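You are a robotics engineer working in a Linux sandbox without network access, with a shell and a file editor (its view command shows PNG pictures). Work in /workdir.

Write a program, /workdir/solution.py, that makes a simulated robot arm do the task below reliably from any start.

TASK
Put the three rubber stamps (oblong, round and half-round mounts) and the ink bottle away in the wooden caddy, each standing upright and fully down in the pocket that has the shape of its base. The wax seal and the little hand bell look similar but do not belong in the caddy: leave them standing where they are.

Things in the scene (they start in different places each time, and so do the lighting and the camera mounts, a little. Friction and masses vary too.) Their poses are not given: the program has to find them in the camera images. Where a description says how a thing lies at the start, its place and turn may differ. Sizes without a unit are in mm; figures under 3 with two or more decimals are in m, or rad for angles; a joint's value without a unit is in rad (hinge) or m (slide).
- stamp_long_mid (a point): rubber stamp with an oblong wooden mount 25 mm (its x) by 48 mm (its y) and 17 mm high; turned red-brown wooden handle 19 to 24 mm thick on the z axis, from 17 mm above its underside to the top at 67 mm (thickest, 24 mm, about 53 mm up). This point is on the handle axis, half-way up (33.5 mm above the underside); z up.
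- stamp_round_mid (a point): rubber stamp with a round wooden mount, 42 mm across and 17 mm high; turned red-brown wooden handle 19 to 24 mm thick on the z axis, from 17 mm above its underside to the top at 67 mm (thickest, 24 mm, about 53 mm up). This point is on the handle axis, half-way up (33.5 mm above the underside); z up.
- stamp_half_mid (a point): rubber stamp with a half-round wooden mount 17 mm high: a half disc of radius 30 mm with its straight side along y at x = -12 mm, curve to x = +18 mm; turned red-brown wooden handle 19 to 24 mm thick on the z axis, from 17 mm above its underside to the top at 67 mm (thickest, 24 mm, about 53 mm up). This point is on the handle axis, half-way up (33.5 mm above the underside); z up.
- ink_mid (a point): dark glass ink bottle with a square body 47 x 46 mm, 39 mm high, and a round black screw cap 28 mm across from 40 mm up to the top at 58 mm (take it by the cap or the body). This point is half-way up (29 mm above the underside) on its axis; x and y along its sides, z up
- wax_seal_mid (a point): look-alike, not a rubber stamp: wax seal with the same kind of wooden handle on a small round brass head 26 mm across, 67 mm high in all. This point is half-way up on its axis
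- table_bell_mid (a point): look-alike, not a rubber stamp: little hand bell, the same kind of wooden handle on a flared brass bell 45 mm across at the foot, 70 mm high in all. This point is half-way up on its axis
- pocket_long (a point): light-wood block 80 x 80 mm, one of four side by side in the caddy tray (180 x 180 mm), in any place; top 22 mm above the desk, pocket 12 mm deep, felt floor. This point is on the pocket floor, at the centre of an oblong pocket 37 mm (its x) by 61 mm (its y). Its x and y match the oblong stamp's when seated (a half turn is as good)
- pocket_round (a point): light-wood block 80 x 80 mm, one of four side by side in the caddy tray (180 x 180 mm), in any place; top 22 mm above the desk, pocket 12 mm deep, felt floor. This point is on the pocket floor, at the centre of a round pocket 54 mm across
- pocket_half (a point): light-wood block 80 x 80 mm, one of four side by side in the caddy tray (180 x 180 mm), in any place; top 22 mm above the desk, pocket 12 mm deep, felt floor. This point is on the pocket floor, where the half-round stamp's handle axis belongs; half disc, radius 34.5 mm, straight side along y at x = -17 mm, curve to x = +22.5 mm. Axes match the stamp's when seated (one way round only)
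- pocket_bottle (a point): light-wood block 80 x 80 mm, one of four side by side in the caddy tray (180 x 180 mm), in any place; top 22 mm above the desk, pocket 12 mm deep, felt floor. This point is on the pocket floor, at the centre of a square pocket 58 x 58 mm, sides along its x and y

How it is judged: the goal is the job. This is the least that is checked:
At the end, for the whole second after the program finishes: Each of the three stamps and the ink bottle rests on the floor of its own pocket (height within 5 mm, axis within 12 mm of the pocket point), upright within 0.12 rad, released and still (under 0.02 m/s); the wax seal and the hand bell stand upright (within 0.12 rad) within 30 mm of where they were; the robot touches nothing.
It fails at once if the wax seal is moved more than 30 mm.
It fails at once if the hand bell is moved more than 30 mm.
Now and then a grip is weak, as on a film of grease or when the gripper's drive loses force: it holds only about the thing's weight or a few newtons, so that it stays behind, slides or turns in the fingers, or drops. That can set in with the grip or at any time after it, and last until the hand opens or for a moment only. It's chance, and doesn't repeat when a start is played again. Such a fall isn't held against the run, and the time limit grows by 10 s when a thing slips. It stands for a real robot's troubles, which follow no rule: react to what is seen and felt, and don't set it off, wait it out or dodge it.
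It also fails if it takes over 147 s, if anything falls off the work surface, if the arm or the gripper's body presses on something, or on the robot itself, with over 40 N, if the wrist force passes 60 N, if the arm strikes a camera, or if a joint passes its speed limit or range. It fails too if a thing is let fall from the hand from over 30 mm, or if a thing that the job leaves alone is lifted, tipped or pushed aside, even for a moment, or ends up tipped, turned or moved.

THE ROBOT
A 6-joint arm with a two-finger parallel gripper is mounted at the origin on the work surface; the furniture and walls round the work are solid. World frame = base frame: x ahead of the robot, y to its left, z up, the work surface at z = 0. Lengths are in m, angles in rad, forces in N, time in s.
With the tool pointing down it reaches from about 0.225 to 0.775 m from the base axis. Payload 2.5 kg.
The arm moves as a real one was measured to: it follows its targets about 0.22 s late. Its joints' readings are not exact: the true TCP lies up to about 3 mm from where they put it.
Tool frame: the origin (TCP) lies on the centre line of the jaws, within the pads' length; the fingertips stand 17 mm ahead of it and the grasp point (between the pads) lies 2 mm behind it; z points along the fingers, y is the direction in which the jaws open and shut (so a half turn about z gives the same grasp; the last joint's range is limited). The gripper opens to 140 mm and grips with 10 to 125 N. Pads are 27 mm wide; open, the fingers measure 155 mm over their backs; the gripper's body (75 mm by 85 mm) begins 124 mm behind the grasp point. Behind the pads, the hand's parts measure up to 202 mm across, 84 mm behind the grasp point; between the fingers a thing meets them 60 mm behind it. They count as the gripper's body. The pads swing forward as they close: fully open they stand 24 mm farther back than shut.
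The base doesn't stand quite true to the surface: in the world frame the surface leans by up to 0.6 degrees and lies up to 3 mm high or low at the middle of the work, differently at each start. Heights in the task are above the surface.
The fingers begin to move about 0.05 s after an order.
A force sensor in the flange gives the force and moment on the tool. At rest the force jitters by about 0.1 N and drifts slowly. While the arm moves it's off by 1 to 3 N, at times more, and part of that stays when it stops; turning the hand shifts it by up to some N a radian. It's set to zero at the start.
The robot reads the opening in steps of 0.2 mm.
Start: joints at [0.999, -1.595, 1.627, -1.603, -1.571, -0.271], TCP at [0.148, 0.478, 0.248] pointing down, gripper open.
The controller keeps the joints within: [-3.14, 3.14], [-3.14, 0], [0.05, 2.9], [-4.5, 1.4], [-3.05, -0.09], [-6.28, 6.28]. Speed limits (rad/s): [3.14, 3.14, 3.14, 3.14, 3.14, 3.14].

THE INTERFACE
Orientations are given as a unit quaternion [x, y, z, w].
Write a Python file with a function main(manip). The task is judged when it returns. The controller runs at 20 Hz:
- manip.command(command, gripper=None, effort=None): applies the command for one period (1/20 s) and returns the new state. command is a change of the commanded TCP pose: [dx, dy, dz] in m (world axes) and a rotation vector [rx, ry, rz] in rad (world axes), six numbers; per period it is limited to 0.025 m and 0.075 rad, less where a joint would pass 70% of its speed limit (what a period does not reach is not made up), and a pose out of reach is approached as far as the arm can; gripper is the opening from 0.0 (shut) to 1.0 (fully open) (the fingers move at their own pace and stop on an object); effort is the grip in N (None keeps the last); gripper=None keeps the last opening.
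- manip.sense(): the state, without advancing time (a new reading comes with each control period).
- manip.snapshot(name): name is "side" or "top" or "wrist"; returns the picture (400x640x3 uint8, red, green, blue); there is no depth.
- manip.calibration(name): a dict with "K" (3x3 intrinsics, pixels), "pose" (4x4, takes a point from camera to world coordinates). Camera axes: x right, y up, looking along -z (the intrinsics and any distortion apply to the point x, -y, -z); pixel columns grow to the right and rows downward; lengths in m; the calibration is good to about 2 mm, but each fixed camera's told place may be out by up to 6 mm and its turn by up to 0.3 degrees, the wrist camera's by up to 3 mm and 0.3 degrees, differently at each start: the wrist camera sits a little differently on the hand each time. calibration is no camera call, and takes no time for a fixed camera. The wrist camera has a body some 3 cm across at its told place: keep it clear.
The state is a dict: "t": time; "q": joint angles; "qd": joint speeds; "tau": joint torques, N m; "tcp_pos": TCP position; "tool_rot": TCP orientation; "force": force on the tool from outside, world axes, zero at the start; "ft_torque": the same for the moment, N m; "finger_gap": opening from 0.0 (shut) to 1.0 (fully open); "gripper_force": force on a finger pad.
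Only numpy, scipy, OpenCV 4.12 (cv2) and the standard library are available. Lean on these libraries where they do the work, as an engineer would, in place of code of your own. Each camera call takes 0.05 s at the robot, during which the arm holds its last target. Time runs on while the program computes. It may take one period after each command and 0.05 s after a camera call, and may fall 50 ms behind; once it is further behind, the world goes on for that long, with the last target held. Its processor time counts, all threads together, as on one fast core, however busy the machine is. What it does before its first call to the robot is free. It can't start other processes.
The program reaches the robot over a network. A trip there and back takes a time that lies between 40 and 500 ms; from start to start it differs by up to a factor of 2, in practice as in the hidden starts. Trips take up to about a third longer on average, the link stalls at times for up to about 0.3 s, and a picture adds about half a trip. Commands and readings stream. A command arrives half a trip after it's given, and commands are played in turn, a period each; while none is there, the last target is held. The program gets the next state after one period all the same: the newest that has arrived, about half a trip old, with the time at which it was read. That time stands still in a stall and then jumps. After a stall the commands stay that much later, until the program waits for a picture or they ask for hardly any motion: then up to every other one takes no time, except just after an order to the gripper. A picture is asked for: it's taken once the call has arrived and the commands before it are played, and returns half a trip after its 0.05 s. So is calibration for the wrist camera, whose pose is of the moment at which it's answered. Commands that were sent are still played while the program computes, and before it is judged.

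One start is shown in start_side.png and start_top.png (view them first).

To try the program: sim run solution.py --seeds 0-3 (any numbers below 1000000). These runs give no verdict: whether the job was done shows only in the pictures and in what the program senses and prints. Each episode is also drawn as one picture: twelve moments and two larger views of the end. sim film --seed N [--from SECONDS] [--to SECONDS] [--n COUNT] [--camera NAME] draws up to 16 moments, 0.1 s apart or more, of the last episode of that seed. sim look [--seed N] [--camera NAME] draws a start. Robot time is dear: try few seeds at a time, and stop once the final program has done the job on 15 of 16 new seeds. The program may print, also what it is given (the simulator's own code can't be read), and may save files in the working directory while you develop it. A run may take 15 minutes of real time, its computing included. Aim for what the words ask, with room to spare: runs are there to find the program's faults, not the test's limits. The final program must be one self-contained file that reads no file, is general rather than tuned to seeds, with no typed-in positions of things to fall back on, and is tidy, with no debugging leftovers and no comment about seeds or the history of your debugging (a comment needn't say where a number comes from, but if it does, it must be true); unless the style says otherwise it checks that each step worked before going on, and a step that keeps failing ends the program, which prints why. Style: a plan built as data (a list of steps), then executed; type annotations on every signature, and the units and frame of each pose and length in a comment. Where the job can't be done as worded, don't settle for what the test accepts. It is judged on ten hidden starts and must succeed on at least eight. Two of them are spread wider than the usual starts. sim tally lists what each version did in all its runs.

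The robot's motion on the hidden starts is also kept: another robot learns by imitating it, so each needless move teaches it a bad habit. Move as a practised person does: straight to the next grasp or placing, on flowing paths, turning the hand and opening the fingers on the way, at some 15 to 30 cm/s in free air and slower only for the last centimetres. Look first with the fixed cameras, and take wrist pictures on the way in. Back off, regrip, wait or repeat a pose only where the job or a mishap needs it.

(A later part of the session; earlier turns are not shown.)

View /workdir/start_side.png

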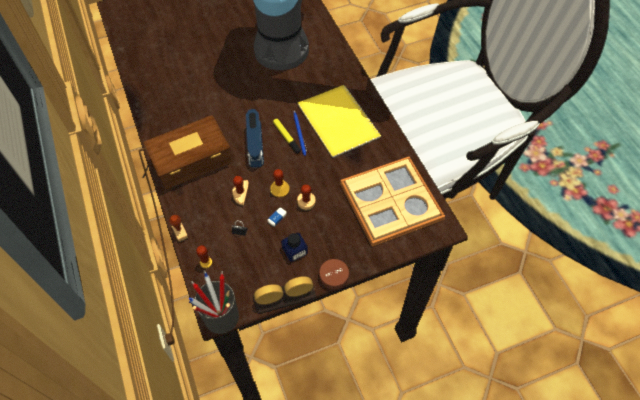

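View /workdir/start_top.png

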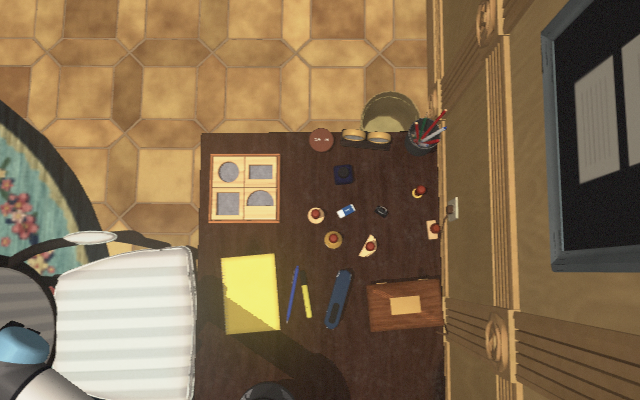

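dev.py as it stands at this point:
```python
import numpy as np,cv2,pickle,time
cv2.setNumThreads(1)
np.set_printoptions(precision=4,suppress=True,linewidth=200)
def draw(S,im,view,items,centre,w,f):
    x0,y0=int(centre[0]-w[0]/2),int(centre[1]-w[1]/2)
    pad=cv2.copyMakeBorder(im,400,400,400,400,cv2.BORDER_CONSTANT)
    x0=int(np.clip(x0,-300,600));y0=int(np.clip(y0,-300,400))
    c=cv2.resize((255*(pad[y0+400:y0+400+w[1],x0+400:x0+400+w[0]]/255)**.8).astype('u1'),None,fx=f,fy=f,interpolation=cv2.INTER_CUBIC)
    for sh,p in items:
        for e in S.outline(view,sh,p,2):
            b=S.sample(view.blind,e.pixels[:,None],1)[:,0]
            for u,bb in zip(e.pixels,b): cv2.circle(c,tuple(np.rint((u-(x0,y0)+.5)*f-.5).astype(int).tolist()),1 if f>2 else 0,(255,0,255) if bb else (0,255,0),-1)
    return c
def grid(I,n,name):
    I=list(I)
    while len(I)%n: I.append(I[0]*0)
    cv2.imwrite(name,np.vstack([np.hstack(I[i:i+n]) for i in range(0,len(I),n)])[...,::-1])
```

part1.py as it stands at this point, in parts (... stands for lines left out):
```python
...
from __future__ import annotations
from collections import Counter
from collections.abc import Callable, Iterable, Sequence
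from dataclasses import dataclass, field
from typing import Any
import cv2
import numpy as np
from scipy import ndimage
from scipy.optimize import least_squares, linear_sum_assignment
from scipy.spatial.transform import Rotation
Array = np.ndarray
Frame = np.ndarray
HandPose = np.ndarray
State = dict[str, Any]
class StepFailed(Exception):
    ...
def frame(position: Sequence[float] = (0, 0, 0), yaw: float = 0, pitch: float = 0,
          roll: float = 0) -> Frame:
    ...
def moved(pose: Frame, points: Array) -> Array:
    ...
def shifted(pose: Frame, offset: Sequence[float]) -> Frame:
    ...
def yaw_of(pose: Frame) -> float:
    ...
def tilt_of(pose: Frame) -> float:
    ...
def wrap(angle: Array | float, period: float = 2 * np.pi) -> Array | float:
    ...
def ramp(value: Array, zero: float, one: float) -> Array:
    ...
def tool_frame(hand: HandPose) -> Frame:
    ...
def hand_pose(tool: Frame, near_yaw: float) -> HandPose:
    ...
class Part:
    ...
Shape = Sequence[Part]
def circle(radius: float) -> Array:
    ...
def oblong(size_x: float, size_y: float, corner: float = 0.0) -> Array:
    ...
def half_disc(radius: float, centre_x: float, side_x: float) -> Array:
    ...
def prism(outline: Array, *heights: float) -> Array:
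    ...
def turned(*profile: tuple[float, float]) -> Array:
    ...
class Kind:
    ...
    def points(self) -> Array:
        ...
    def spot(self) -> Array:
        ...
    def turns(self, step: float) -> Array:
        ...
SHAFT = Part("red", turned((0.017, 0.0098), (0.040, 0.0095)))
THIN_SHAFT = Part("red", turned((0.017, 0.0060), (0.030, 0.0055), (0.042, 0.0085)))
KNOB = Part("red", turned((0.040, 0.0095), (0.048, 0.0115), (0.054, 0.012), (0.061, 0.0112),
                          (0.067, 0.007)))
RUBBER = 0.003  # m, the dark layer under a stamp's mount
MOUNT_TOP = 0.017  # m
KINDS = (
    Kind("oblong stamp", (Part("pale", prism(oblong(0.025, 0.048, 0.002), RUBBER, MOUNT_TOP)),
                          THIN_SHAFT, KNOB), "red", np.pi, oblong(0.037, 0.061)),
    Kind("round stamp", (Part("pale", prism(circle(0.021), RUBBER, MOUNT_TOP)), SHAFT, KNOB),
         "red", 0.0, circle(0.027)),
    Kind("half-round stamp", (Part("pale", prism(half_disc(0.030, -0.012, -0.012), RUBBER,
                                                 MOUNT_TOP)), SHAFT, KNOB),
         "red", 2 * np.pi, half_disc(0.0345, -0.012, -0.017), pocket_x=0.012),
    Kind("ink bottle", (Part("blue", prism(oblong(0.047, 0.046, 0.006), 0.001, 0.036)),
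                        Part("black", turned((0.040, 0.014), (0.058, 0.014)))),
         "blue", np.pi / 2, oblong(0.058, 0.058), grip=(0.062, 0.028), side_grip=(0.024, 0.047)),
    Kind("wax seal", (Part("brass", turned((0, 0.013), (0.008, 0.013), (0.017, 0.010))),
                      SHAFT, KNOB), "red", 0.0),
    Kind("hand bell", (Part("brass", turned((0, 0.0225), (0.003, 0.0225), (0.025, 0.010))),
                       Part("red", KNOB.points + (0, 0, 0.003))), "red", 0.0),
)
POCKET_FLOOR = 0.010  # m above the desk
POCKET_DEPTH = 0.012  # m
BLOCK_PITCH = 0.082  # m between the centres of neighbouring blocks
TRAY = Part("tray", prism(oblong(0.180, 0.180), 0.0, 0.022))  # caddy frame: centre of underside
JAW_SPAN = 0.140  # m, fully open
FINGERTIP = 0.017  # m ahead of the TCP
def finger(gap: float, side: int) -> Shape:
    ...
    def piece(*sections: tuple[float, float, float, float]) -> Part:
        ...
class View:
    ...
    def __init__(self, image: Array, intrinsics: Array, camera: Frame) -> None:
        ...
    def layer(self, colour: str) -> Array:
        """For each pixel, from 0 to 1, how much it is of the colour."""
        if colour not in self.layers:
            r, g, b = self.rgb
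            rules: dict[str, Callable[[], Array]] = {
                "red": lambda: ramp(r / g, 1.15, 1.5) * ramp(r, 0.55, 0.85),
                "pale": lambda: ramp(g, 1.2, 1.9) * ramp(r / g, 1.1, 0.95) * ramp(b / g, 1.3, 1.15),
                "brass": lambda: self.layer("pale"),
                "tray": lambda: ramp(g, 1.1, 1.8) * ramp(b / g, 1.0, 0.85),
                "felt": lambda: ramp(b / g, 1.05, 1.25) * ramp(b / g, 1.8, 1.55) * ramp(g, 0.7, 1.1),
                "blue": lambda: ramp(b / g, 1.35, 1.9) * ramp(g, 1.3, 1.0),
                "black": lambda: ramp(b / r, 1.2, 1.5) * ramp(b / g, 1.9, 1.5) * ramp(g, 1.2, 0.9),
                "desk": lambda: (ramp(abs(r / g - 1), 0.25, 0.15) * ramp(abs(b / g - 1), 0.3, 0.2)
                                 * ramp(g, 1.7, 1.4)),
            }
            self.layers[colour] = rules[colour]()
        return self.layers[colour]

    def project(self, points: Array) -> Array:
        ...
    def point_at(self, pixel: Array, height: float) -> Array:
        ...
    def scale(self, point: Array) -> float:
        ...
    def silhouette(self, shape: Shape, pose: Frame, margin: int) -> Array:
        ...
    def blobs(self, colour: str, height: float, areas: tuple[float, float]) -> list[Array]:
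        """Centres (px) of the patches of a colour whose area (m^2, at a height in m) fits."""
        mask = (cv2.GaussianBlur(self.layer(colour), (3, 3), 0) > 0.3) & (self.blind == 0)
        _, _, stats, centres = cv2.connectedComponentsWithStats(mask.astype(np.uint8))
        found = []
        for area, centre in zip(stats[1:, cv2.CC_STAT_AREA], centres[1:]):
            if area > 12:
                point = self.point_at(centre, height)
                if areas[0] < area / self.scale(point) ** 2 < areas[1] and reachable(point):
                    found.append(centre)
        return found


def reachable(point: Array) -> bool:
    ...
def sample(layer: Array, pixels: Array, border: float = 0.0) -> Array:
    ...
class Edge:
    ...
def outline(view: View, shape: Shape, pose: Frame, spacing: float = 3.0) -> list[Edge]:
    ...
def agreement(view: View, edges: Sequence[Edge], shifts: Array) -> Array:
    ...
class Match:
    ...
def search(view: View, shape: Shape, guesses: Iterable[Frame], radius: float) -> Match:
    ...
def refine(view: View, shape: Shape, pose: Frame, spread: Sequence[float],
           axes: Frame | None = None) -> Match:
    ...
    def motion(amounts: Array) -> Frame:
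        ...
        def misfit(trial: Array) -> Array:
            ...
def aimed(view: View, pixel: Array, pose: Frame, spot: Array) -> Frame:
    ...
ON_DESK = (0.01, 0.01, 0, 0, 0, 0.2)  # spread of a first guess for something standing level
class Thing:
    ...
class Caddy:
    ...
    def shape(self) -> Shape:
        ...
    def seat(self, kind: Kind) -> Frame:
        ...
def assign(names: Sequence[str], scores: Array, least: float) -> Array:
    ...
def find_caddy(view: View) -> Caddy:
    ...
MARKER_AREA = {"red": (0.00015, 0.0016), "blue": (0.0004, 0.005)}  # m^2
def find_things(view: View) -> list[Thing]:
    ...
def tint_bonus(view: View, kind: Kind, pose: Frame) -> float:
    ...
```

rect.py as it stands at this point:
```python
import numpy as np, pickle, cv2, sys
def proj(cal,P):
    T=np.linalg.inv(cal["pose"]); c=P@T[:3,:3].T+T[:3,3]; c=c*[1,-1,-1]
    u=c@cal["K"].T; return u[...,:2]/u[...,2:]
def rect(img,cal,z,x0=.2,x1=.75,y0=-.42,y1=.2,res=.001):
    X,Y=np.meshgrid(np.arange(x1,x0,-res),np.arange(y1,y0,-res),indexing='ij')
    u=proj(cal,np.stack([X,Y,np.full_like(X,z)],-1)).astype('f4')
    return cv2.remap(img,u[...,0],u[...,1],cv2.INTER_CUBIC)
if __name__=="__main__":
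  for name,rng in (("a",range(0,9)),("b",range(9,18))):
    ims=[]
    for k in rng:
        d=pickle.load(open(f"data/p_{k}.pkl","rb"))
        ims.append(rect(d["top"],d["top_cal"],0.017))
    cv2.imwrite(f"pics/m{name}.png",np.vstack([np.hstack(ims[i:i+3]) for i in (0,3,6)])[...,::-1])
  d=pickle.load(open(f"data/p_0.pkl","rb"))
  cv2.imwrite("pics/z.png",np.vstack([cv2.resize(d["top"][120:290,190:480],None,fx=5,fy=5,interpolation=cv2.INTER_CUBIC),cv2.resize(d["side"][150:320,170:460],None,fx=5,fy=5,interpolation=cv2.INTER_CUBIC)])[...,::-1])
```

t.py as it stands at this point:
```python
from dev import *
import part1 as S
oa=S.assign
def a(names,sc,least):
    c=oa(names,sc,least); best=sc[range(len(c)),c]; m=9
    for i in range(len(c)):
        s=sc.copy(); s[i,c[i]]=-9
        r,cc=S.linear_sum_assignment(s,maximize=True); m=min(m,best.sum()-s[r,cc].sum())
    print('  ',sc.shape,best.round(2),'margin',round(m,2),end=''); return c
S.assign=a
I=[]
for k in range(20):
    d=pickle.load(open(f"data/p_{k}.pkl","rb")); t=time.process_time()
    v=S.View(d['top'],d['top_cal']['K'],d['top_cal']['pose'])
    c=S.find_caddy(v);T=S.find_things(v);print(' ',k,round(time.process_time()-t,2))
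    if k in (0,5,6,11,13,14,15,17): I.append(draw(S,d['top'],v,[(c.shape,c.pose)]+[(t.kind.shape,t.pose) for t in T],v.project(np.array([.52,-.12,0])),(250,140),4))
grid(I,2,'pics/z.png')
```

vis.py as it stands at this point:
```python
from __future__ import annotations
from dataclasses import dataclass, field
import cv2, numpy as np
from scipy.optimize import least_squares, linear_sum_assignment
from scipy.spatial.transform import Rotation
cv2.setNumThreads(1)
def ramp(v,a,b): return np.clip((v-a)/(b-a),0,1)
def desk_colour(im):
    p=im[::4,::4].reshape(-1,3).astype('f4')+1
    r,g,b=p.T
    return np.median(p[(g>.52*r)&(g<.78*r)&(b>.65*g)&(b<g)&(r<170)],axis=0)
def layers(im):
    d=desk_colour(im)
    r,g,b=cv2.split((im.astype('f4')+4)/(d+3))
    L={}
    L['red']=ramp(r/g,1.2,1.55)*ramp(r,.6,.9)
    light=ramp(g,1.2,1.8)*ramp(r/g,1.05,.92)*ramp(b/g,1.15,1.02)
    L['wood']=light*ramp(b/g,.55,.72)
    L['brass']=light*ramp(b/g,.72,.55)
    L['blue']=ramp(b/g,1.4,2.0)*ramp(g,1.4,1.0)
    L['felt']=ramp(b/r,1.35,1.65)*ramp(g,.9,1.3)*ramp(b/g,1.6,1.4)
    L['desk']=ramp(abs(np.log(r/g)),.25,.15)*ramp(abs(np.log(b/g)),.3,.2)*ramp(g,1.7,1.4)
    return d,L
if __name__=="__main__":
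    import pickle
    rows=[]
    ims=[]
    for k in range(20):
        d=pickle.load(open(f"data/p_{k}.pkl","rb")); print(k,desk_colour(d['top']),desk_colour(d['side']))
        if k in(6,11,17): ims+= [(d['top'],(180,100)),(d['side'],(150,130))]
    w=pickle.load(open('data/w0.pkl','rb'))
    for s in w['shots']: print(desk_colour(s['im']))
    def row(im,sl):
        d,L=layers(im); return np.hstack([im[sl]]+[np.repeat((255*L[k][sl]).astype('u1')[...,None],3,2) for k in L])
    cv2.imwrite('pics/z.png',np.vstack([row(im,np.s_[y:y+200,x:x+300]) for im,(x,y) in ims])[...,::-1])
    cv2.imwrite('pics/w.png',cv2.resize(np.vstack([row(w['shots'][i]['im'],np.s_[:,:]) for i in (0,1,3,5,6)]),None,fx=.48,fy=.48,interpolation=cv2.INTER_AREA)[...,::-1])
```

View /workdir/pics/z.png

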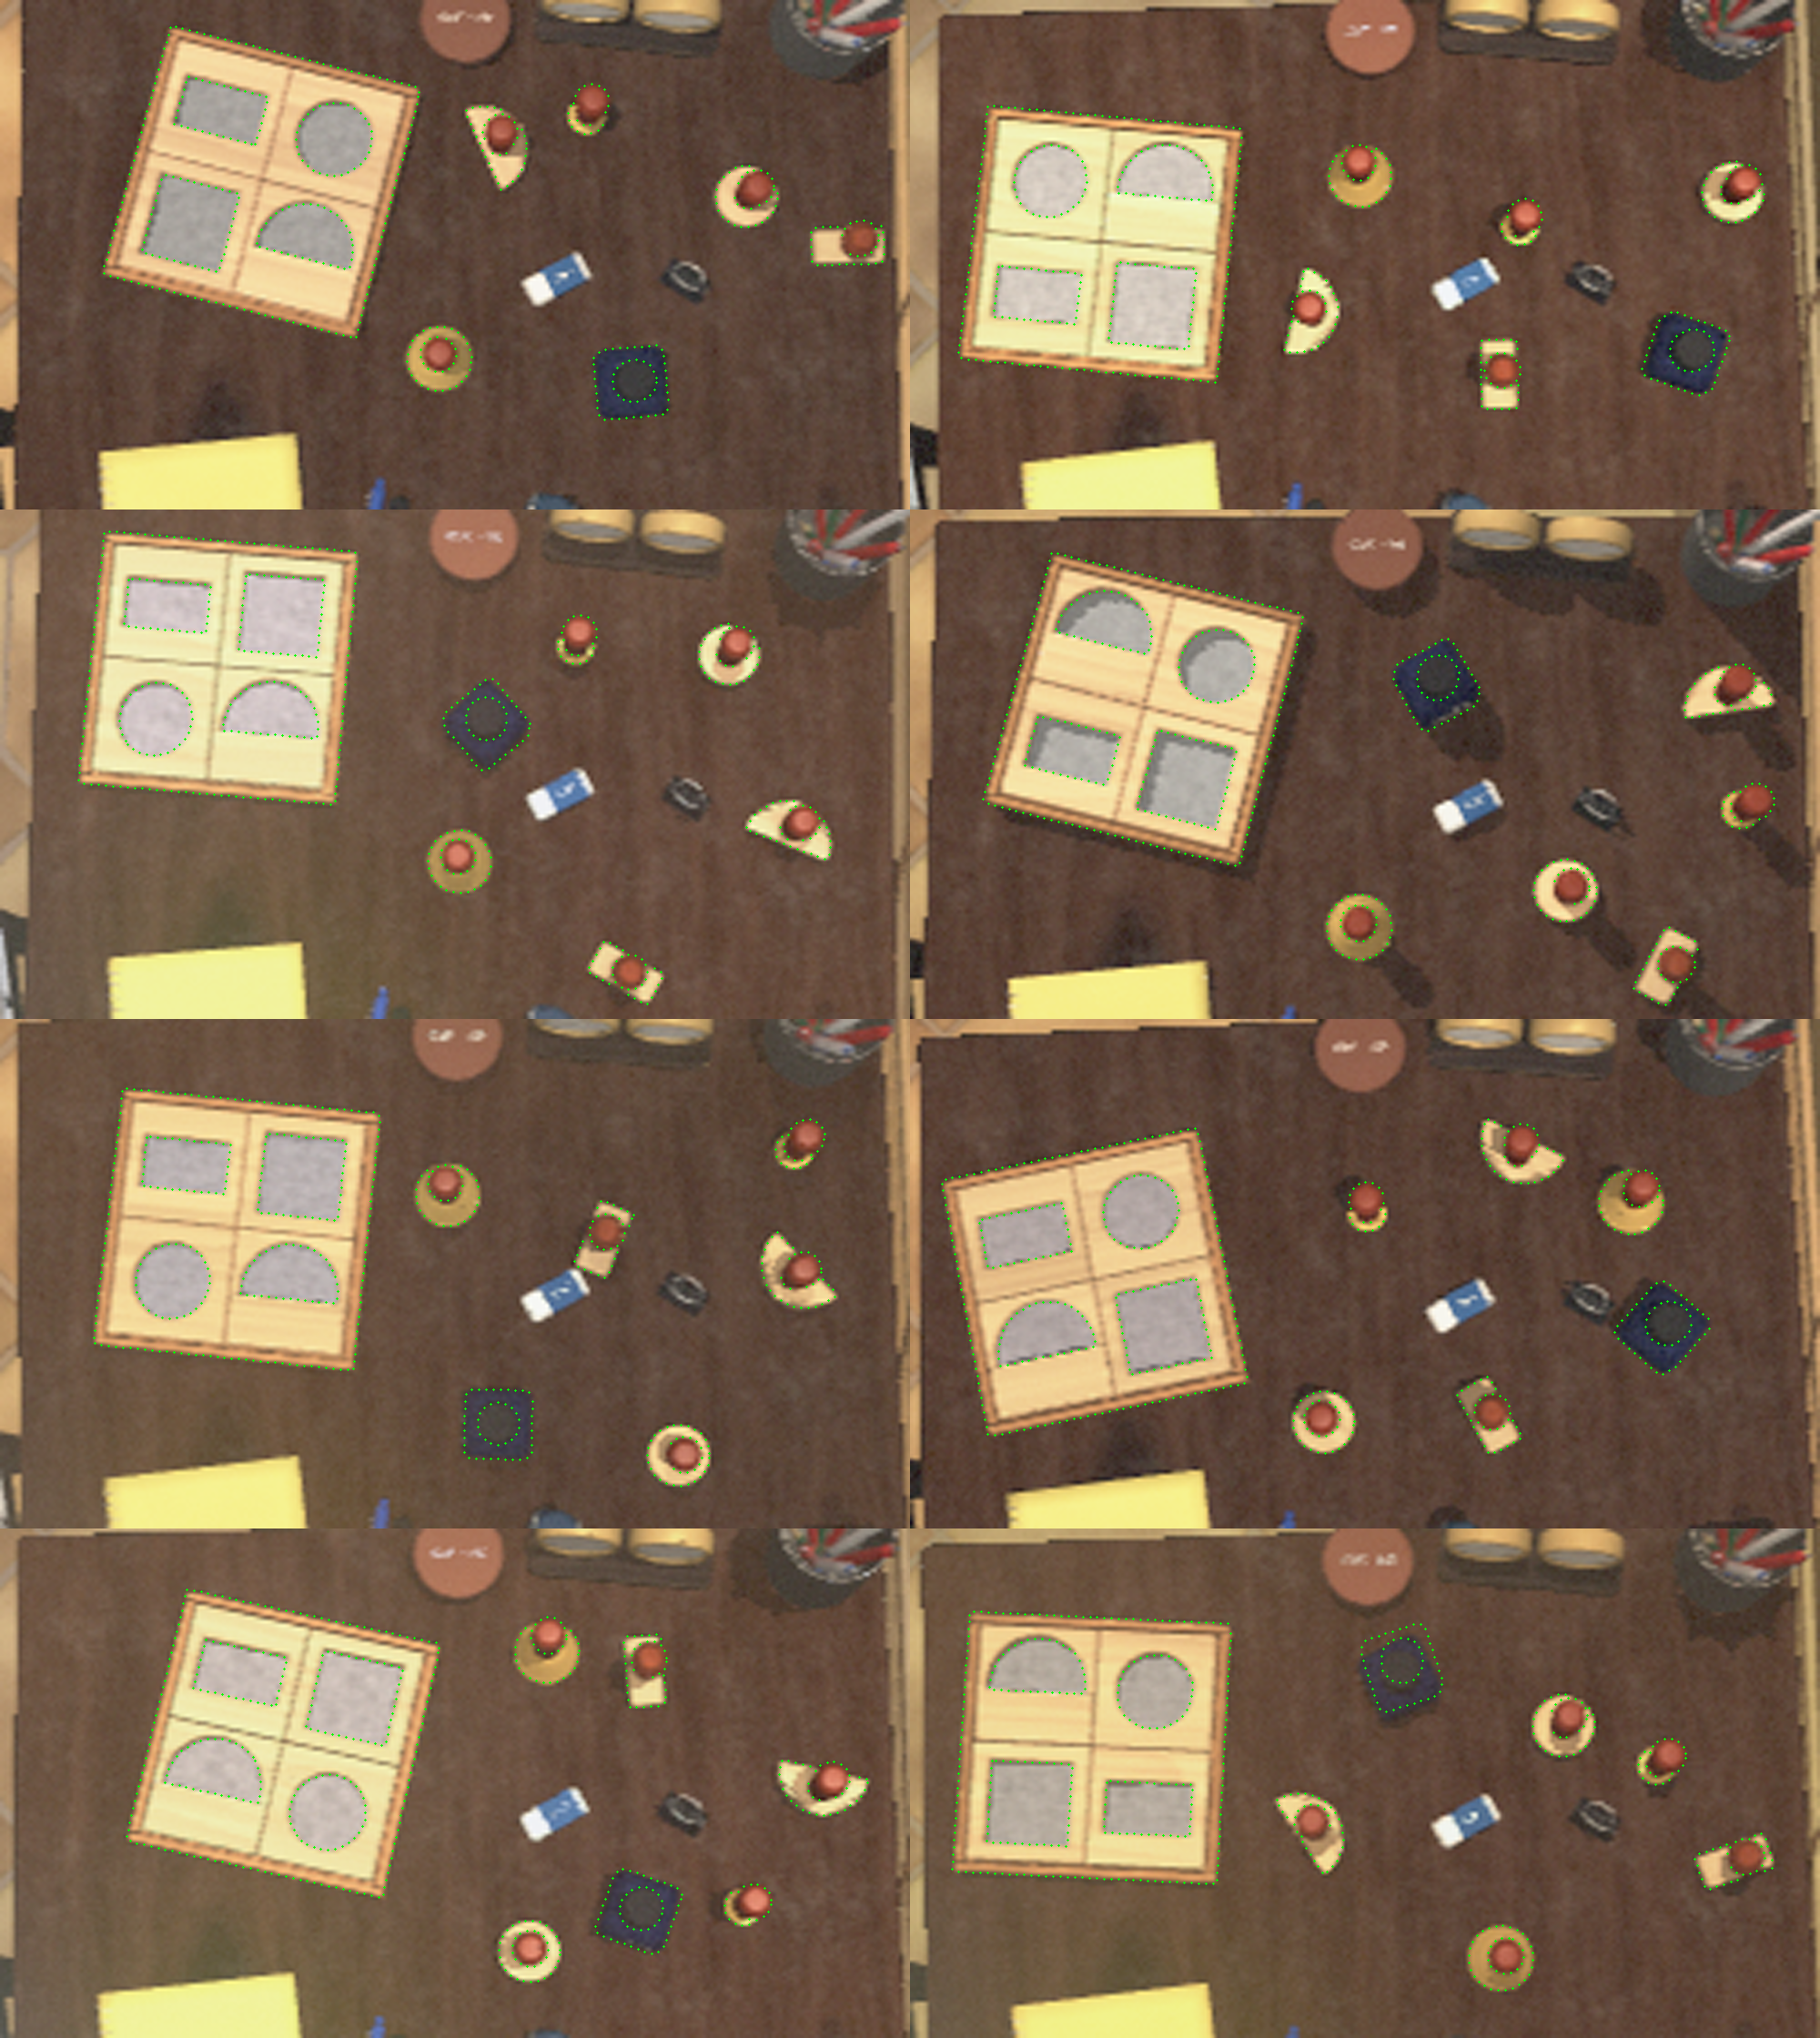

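```bash
cd /workdir; cat > t.py <<'E'
from dev import *
import part1 as S
np.set_printoptions(precision=2)
def col(v,P):
    u=v.project(P)[:,None]; r,g,b=[np.median(S.sample(c,u)) for c in v.rgb]; return f"[g{g:.2f} r/g{r/g:.2f} b/g{b/g:.2f}]"
for k in range(20):
    d=pickle.load(open(f"data/p_{k}.pkl","rb"))
    v=S.View(d['top'],d['top_cal']['K'],d['top_cal']['pose'])
    c=S.find_caddy(v);T=S.find_things(v);b=T[-1].pose
    print(k,'felt',col(v,S.moved(c.seat(S.KINDS[3]),S.prism(S.circle(.012),0))),'blk',col(v,S.moved(c.seat(S.KINDS[1]),S.prism(S.circle(.034),0.012))),
      'body',col(v,S.moved(b,S.prism(S.circle(.019),.036))),'cap',col(v,S.moved(b,S.prism(S.circle(.007),.058))),'desk',col(v,S.moved(b,S.prism(S.circle(.045),0))))
w=pickle.load(open('data/w0.pkl','rb'))
for i,pts in ((6,dict(body=(290,222),bodylit=(272,245),cap=(305,245),caplit=(285,255),finger=(340,260),desk=(240,180),shadow=(400,200))),(5,dict(felt=(200,150),feltsh=(240,170),woodsh=(275,170),wood=(150,200),finger=(240,250),knob=(270,270),rim=(350,190)))):
    s=w['shots'][i];v=S.View(s['im'],s['cal']['K'],s['cal']['pose'])
    for n,(x,y) in pts.items():
        r,g,b=[c[y-2:y+3,x-2:x+3] for c in v.rgb]; print(n,f"g{g.mean():.2f} r/g{(r/g).mean():.2f} b/g{(b/g).mean():.2f} +-{(b/g).std():.2f}")
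E
python3 t.py
```

```text
0 felt [g2.76 r/g0.75 b/g1.17] blk [g3.66 r/g0.88 b/g0.85] body [g0.75 r/g0.67 b/g1.84] cap [g0.87 r/g0.74 b/g1.22] desk [g0.95 r/g1.03 b/g1.00]
1 felt [g2.99 r/g0.73 b/g1.13] blk [g3.98 r/g0.82 b/g0.78] body [g0.76 r/g0.65 b/g1.78] cap [g0.89 r/g0.73 b/g1.18] desk [g0.99 r/g1.02 b/g0.98]
2 felt [g2.97 r/g0.73 b/g1.22] blk [g4.33 r/g0.76 b/g0.85] body [g0.72 r/g0.64 b/g1.90] cap [g0.85 r/g0.72 b/g1.24] desk [g0.90 r/g1.02 b/g1.00]
3 felt [g3.14 r/g0.73 b/g1.14] blk [g4.13 r/g0.79 b/g0.85] body [g0.72 r/g0.68 b/g1.83] cap [g0.91 r/g0.73 b/g1.18] desk [g0.95 r/g1.02 b/g0.97]
4 felt [g3.14 r/g0.73 b/g1.25] blk [g3.83 r/g0.74 b/g0.90] body [g0.68 r/g0.64 b/g2.02] cap [g0.84 r/g0.74 b/g1.31] desk [g0.93 r/g1.03 b/g1.03]
5 felt [g3.30 r/g0.75 b/g1.25] blk [g4.04 r/g0.72 b/g0.93] body [g0.68 r/g0.66 b/g2.09] cap [g0.87 r/g0.75 b/g1.28] desk [g0.94 r/g1.05 b/g1.05]
6 felt [g2.66 r/g0.83 b/g1.39] blk [g3.22 r/g0.80 b/g1.00] body [g0.71 r/g0.86 b/g1.79] cap [g0.82 r/g0.87 b/g1.29] desk [g0.87 r/g1.07 b/g1.12]
7 felt [g3.20 r/g0.71 b/g1.21] blk [g3.99 r/g0.77 b/g0.84] body [g0.69 r/g0.65 b/g1.93] cap [g0.87 r/g0.71 b/g1.21] desk [g0.97 r/g1.01 b/g1.00]
8 felt [g3.42 r/g0.72 b/g1.20] blk [g4.22 r/g0.68 b/g0.88] body [g0.69 r/g0.63 b/g1.95] cap [g0.90 r/g0.71 b/g1.22] desk [g0.96 r/g1.00 b/g0.97]
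9 felt [g3.28 r/g0.71 b/g1.17] blk [g3.92 r/g0.75 b/g0.86] body [g0.68 r/g0.63 b/g1.97] cap [g0.87 r/g0.72 b/g1.20] desk [g0.93 r/g1.03 b/g0.99]
10 felt [g2.41 r/g0.79 b/g1.28] blk [g3.23 r/g0.87 b/g0.86] body [g0.74 r/g0.84 b/g1.66] cap [g0.83 r/g0.84 b/g1.24] desk [g0.87 r/g1.04 b/g1.00]
11 felt [g3.19 r/g0.72 b/g1.18] blk [g4.17 r/g0.80 b/g0.83] body [g0.71 r/g0.67 b/g1.84] cap [g0.83 r/g0.74 b/g1.25] desk [g0.96 r/g1.00 b/g0.99]
12 felt [g2.98 r/g0.73 b/g1.21] blk [g3.69 r/g0.84 b/g0.86] body [g0.69 r/g0.66 b/g1.97] cap [g0.86 r/g0.74 b/g1.26] desk [g0.91 r/g1.03 b/g0.99]
13 felt [g2.75 r/g0.78 b/g1.29] blk [g3.50 r/g0.85 b/g0.86] body [g0.78 r/g0.80 b/g1.65] cap [g0.92 r/g0.81 b/g1.19] desk [g0.95 r/g1.00 b/g0.99]
14 felt [g2.88 r/g0.77 b/g1.20] blk [g3.68 r/g0.86 b/g0.82] body [g0.70 r/g0.67 b/g1.85] cap [g0.87 r/g0.74 b/g1.18] desk [g0.97 r/g1.02 b/g1.00]
15 felt [g2.65 r/g0.81 b/g1.29] blk [g3.32 r/g0.80 b/g0.94] body [g0.70 r/g0.81 b/g1.86] cap [g0.85 r/g0.82 b/g1.27] desk [g0.92 r/g1.08 b/g1.04]
16 felt [g3.28 r/g0.71 b/g1.19] blk [g3.93 r/g0.75 b/g0.83] body [g0.70 r/g0.65 b/g1.95] cap [g0.87 r/g0.76 b/g1.28] desk [g0.97 r/g1.01 b/g0.99]
17 felt [g2.65 r/g0.78 b/g1.21] blk [g3.49 r/g0.84 b/g0.86] body [g0.79 r/g0.87 b/g1.29] cap [g0.85 r/g0.85 b/g1.28] desk [g0.90 r/g1.05 b/g1.02]
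18 felt [g2.83 r/g0.77 b/g1.21] blk [g3.56 r/g0.86 b/g0.81] body [g0.74 r/g0.66 b/g1.84] cap [g0.89 r/g0.73 b/g1.19] desk [g0.96 r/g0.99 b/g0.97]
19 felt [g2.87 r/g0.78 b/g1.25] blk [g3.27 r/g0.91 b/g0.89] body [g0.75 r/g0.80 b/g1.73] cap [g0.86 r/g0.82 b/g1.21] desk [g0.94 r/g1.03 b/g1.03]
body g0.59 r/g0.62 b/g1.98 +-0.11
bodylit g0.81 r/g0.62 b/g2.14 +-0.05
cap g0.62 r/g0.69 b/g1.28 +-0.04
caplit g0.94 r/g0.69 b/g1.26 +-0.02
finger g0.53 r/g0.69 b/g1.42 +-0.06
desk g0.97 r/g1.01 b/g1.01 +-0.05
shadow g0.71 r/g0.94 b/g1.10 +-0.04
felt g3.21 r/g0.67 b/g1.30 +-0.01
feltsh g1.83 r/g0.67 b/g1.31 +-0.01
woodsh g2.17 r/g0.85 b/g0.93 +-0.01
wood g3.95 r/g0.78 b/g0.96 +-0.01
finger g0.52 r/g0.67 b/g1.43 +-0.16
knob g0.78 r/g1.52 b/g0.94 +-0.09
rim g0.78 r/g0.94 b/g1.05 +-0.14
```

```bash
cd /workdir; python3 - <<'E'
s=open('part1.py').read()
s=s.replace('''"felt": lambda: ramp(b / g, 1.05, 1.25) * ramp(b / g, 1.8, 1.55) * ramp(g, 0.7, 1.1),''','''"felt": lambda: (ramp(b / g, 0.95, 1.2) * ramp(b / g, 1.8, 1.55)
                                 * ramp(r / g, 0.98, 0.88) * ramp(g, 0.7, 1.1)),''')
s=s.replace("ramp(b / g, 1.35, 1.9) * ramp(g, 1.3, 1.0)","ramp(b / g, 1.28, 1.7) * ramp(g, 1.3, 1.0)")
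s=s.replace("ramp(b / g, 1.9, 1.5) * ramp(g, 1.2, 0.9)","ramp(b / g, 1.7, 1.4) * ramp(g, 1.3, 1.0)")
a=s.index("        mask = (cv2.GaussianBlur"); b=s.index("        return found")
s=s[:a]+'''        strength = cv2.GaussianBlur(self.layer(colour), (3, 3), 0) * (self.blind == 0)
        found: list[Array] = []
        for level in (0.3, 0.65):
            _, _, stats, centres = cv2.connectedComponentsWithStats(np.uint8(strength > level))
            for area, centre in zip(stats[1:, cv2.CC_STAT_AREA], centres[1:]):
                if area < 12:
                    continue
                point = self.point_at(centre, height)
                scale = self.scale(point)
                new = all(np.hypot(*(centre - other)) > 0.02 * scale for other in found)
                if new and areas[0] < area / scale ** 2 < areas[1] and reachable(point):
                    found.append(centre)
'''+s[b:]
open('part1.py','w').write(s)
E
cat > t1.py <<'E'
from dev import *
import part1 as S
oa=S.assign
def a(names,sc,least):
    c=oa(names,sc,least); best=sc[range(len(c)),c]; m=9
    for i in range(len(c)):
        s=sc.copy(); s[i,c[i]]=-9
        r,cc=S.linear_sum_assignment(s,maximize=True); m=min(m,best.sum()-s[r,cc].sum())
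    print('  ',sc.shape,best.round(2),'margin',round(m,2),end=''); return c
S.assign=a
for k in range(20):
    d=pickle.load(open(f"data/p_{k}.pkl","rb")); t=time.process_time()
    v=S.View(d['top'],d['top_cal']['K'],d['top_cal']['pose'])
    c=S.find_caddy(v);T=S.find_things(v);print(' ',k,round(time.process_time()-t,2))
E
python3 t1.py
cat > t.py <<'E'
from dev import *
import part1 as S
from scipy.spatial.transform import Rotation as R
d=pickle.load(open(f"data/p_0.pkl","rb"))
v=S.View(d['top'],d['top_cal']['K'],d['top_cal']['pose'])
c=S.find_caddy(v);T=S.find_things(v)
for t in T: print(t.kind.name,t.pose[:3,3],S.yaw_of(t.pose))
print(c.pose[:3,3],S.yaw_of(c.pose))
w=pickle.load(open('data/w0.pkl','rb'));I=[];J=[]
for i,which in ((0,[2,4,-1]),(1,[2,1,-1]),(2,[1,2]),(3,[2]),(5,[-1,'h']),(6,[5,0,1,4])):
    s=w['shots'][i];v=S.View(s['im'],s['cal']['K'],s['cal']['pose']);st=s['s2']
    tool=S.frame(st['tcp_pos']);tool[:3,:3]=R.from_quat(st['tool_rot']).as_matrix()
    F=[S.finger(st['finger_gap']*.14,k) for k in (1,-1)]
    for f in F: v.blind|=v.silhouette(f,tool,2)
    items=[]
    for j in which:
        if j=='h': sh,p=T[2].kind.shape,tool@held
        else: sh,p=(c.shape,c.pose) if j<0 else (T[j].kind.shape,T[j].pose)
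        t=time.process_time();m=S.search(v,sh,[p],.018);t1=time.process_time();m2=S.refine(v,sh,m.pose,(.01,.01,.01,0,0,.2))
        print(s['tag'],j,round(m.score,2),round(m2.score,2),m2.pose[:3,3],round(S.yaw_of(m2.pose),3),round(t1-t,3),round(time.process_time()-t1,3))
        if i==3: held=np.linalg.inv(tool)@m2.pose;print(held[:3,3])
        items.append((sh,m2.pose))
        if j!=-1: I.append(draw(S,s['im'],v,[items[-1]],v.project(S.moved(m2.pose,(0,0,.035))),(120,120),4))
    im=s['im'].copy();im[(cv2.morphologyEx(v.blind,cv2.MORPH_GRADIENT,np.ones((2,2),'u1'))>0)]=(0,255,255)
    if i in(0,1,3,5):J.append(draw(S,im,v,items,(320,200),(640,400),1.5))
grid(I,4,'pics/z.png');grid(J,2,'pics/w.png')
E
python3 t.py
```

View /workdir/pics/z.png

View /workdir/pics/w.png

```text
   (4, 10) [0.84 0.85 0.88 0.86] margin 0.24   (5, 9) [0.98 1.01 0.98 0.97 1.02] margin 0.44   (1, 1) [0.93] margin 9  0 0.54
   (4, 9) [0.63 0.7  0.7  0.63] margin 0.0   (5, 7) [0.91 0.93 1.02 1.02 0.96] margin 0.37   (1, 2) [0.78] margin 0.7  1 0.43
   (4, 9) [0.94 0.96 0.96 0.89] margin 0.36   (5, 7) [0.96 0.96 0.98 0.99 0.97] margin 0.39   (1, 3) [0.84] margin 0.7  2 0.45
   (4, 12) [0.72 0.74 0.72 0.68] margin 0.14   (5, 9) [0.94 1.   1.02 0.9  1.03] margin 0.44   (1, 1) [0.89] margin 9  3 0.54
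   (4, 11) [0.95 0.99 0.94 0.96] margin 0.3   (5, 7) [1.04 1.09 1.04 0.9  1.03] margin 0.48   (1, 4) [0.79] margin 0.58  4 0.46
   (4, 9) [0.79 0.96 0.82 0.79] margin 0.23   (5, 7) [1.03 1.03 1.12 0.94 0.97] margin 0.57   (1, 3) [0.9] margin 0.68  5 0.43
   (4, 7) [0.75 0.84 0.79 0.74] margin 0.33   (5, 13) [0.99 1.03 0.96 0.73 0.71] margin 0.29   (1, 8) [0.71] margin 0.46  6 0.69
   (4, 6) [0.76 0.98 0.82 0.73] margin 0.14   (5, 7) [0.95 1.01 1.04 1.02 1.05] margin 0.46   (1, 3) [0.79] margin 0.65  7 0.39
   (4, 7) [0.75 0.93 0.86 0.75] margin 0.17   (5, 7) [0.97 1.05 1.01 0.92 1.06] margin 0.43   (1, 4) [0.87] margin 0.71  8 0.41
   (4, 6) [0.71 0.85 0.75 0.67] margin 0.1   (5, 7) [1.   0.97 1.04 0.91 1.  ] margin 0.47   (1, 3) [0.96] margin 0.76  9 0.38
   (4, 6) [0.88 0.99 0.91 0.88] margin 0.29   (5, 9) [0.96 0.97 1.06 0.96 0.87] margin 0.5   (1, 2) [0.55] margin 0.46  10 0.48
   (4, 8) [0.85 0.89 0.88 0.86] margin 0.24   (5, 7) [1.   1.05 0.97 0.99 1.02] margin 0.44   (1, 3) [0.82] margin 0.7  11 0.42
   (4, 7) [0.86 0.95 0.84 0.8 ] margin 0.25   (5, 7) [0.98 1.03 1.01 1.02 1.  ] margin 0.4   (1, 3) [0.82] margin 0.72  12 0.4
   (4, 6) [0.79 0.97 0.86 0.75] margin 0.18   (5, 9) [0.88 1.08 1.03 0.86 0.92] margin 0.46   (1, 1) [0.64] margin 9  13 0.48
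   (4, 11) [0.82 0.94 0.91 0.85] margin 0.19   (5, 9) [0.93 1.03 1.04 1.03 1.02] margin 0.47   (1, 1) [0.88] margin 9  14 0.52
   (4, 8) [0.93 0.98 0.93 0.96] margin 0.33   (5, 7) [0.96 1.08 1.03 0.87 0.71] margin 0.5   (1, 2) [0.79] margin 0.73  15 0.41
   (4, 6) [0.89 0.91 0.82 0.86] margin 0.27   (5, 7) [0.92 0.97 0.96 0.93 1.05] margin 0.35   (1, 3) [0.88] margin 0.69  16 0.4
   (4, 6) [0.9  0.96 0.94 0.87] margin 0.28   (5, 7) [0.92 0.99 1.02 0.83 0.81] margin 0.44   (1, 1) [0.45] margin 9  17 0.37
   (4, 12) [0.91 0.95 0.94 0.88] margin 0.29   (5, 9) [0.93 0.98 1.02 1.04 1.04] margin 0.38   (1, 1) [0.75] margin 9  18 0.54
   (4, 6) [0.94 0.99 0.95 0.93] margin 0.34   (5, 7) [0.93 1.09 1.04 0.95 0.87] margin 0.43   (1, 1) [0.56] margin 9  19 0.38
oblong stamp [ 0.5276 -0.3931  0.    ] 0.026508891304315677
round stamp [ 0.5622 -0.3231  0.    ] -0.007645823221132354
half-round stamp [ 0.5998 -0.1493  0.    ] -1.1410618514765984
wax seal [ 0.621  -0.2116  0.    ] -0.008574266930188734
hand bell [ 0.4482 -0.1077  0.    ] -0.0009407877516950875
ink bottle [ 0.431  -0.2402  0.    ] 0.059500941028067404
[0.5717 0.0164 0.    ] -0.2466959096232604
caddy 2 0.89 0.99 [ 0.6002 -0.1557  0.0064] -1.171 0.003 0.007
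caddy 4 0.0 0.0 [ 0.4615 -0.084   0.    ] -0.001 0.002 0.003
caddy -1 0.93 0.95 [0.572  0.0087 0.001 ] -0.246 0.013 0.012
hover 2 0.91 1.0 [ 0.597  -0.1632 -0.0003] -1.168 0.003 0.006
hover 1 0.95 0.99 [ 0.5572 -0.3358 -0.0014] 0.119 0.002 0.01
hover -1 0.76 0.79 [0.5707 0.0029 0.0012] -0.253 0.012 0.012
down 1 0.89 0.99 [ 0.5585 -0.3237 -0.0056] -0.081 0.003 0.011
down 2 0.99 0.98 [ 0.5947 -0.1501 -0.0034] -1.144 0.002 0.007
grip 2 0.79 0.98 [ 0.5958 -0.1502  0.0084] -1.149 0.003 0.007
[-0.0022  0.0021  0.0388]
over -1 0.49 0.84 [0.5648 0.0239 0.0036] -0.281 0.012 0.014
over h 0.58 0.49 [ 0.5375 -0.0158  0.0473] -2.144 0.003 0.007
bottle 5 0.66 0.82 [ 0.4118 -0.2472 -0.0065] 0.083 0.003 0.007
bottle 0 0.57 0.71 [ 0.5122 -0.4008  0.0006] 0.058 0.003 0.009
bottle 1 0.74 1.0 [ 0.5467 -0.3291  0.0013] -0.012 0.002 0.007
bottle 4 0.53 0.9 [ 0.4301 -0.1154  0.0054] 0.004 0.002 0.006
```

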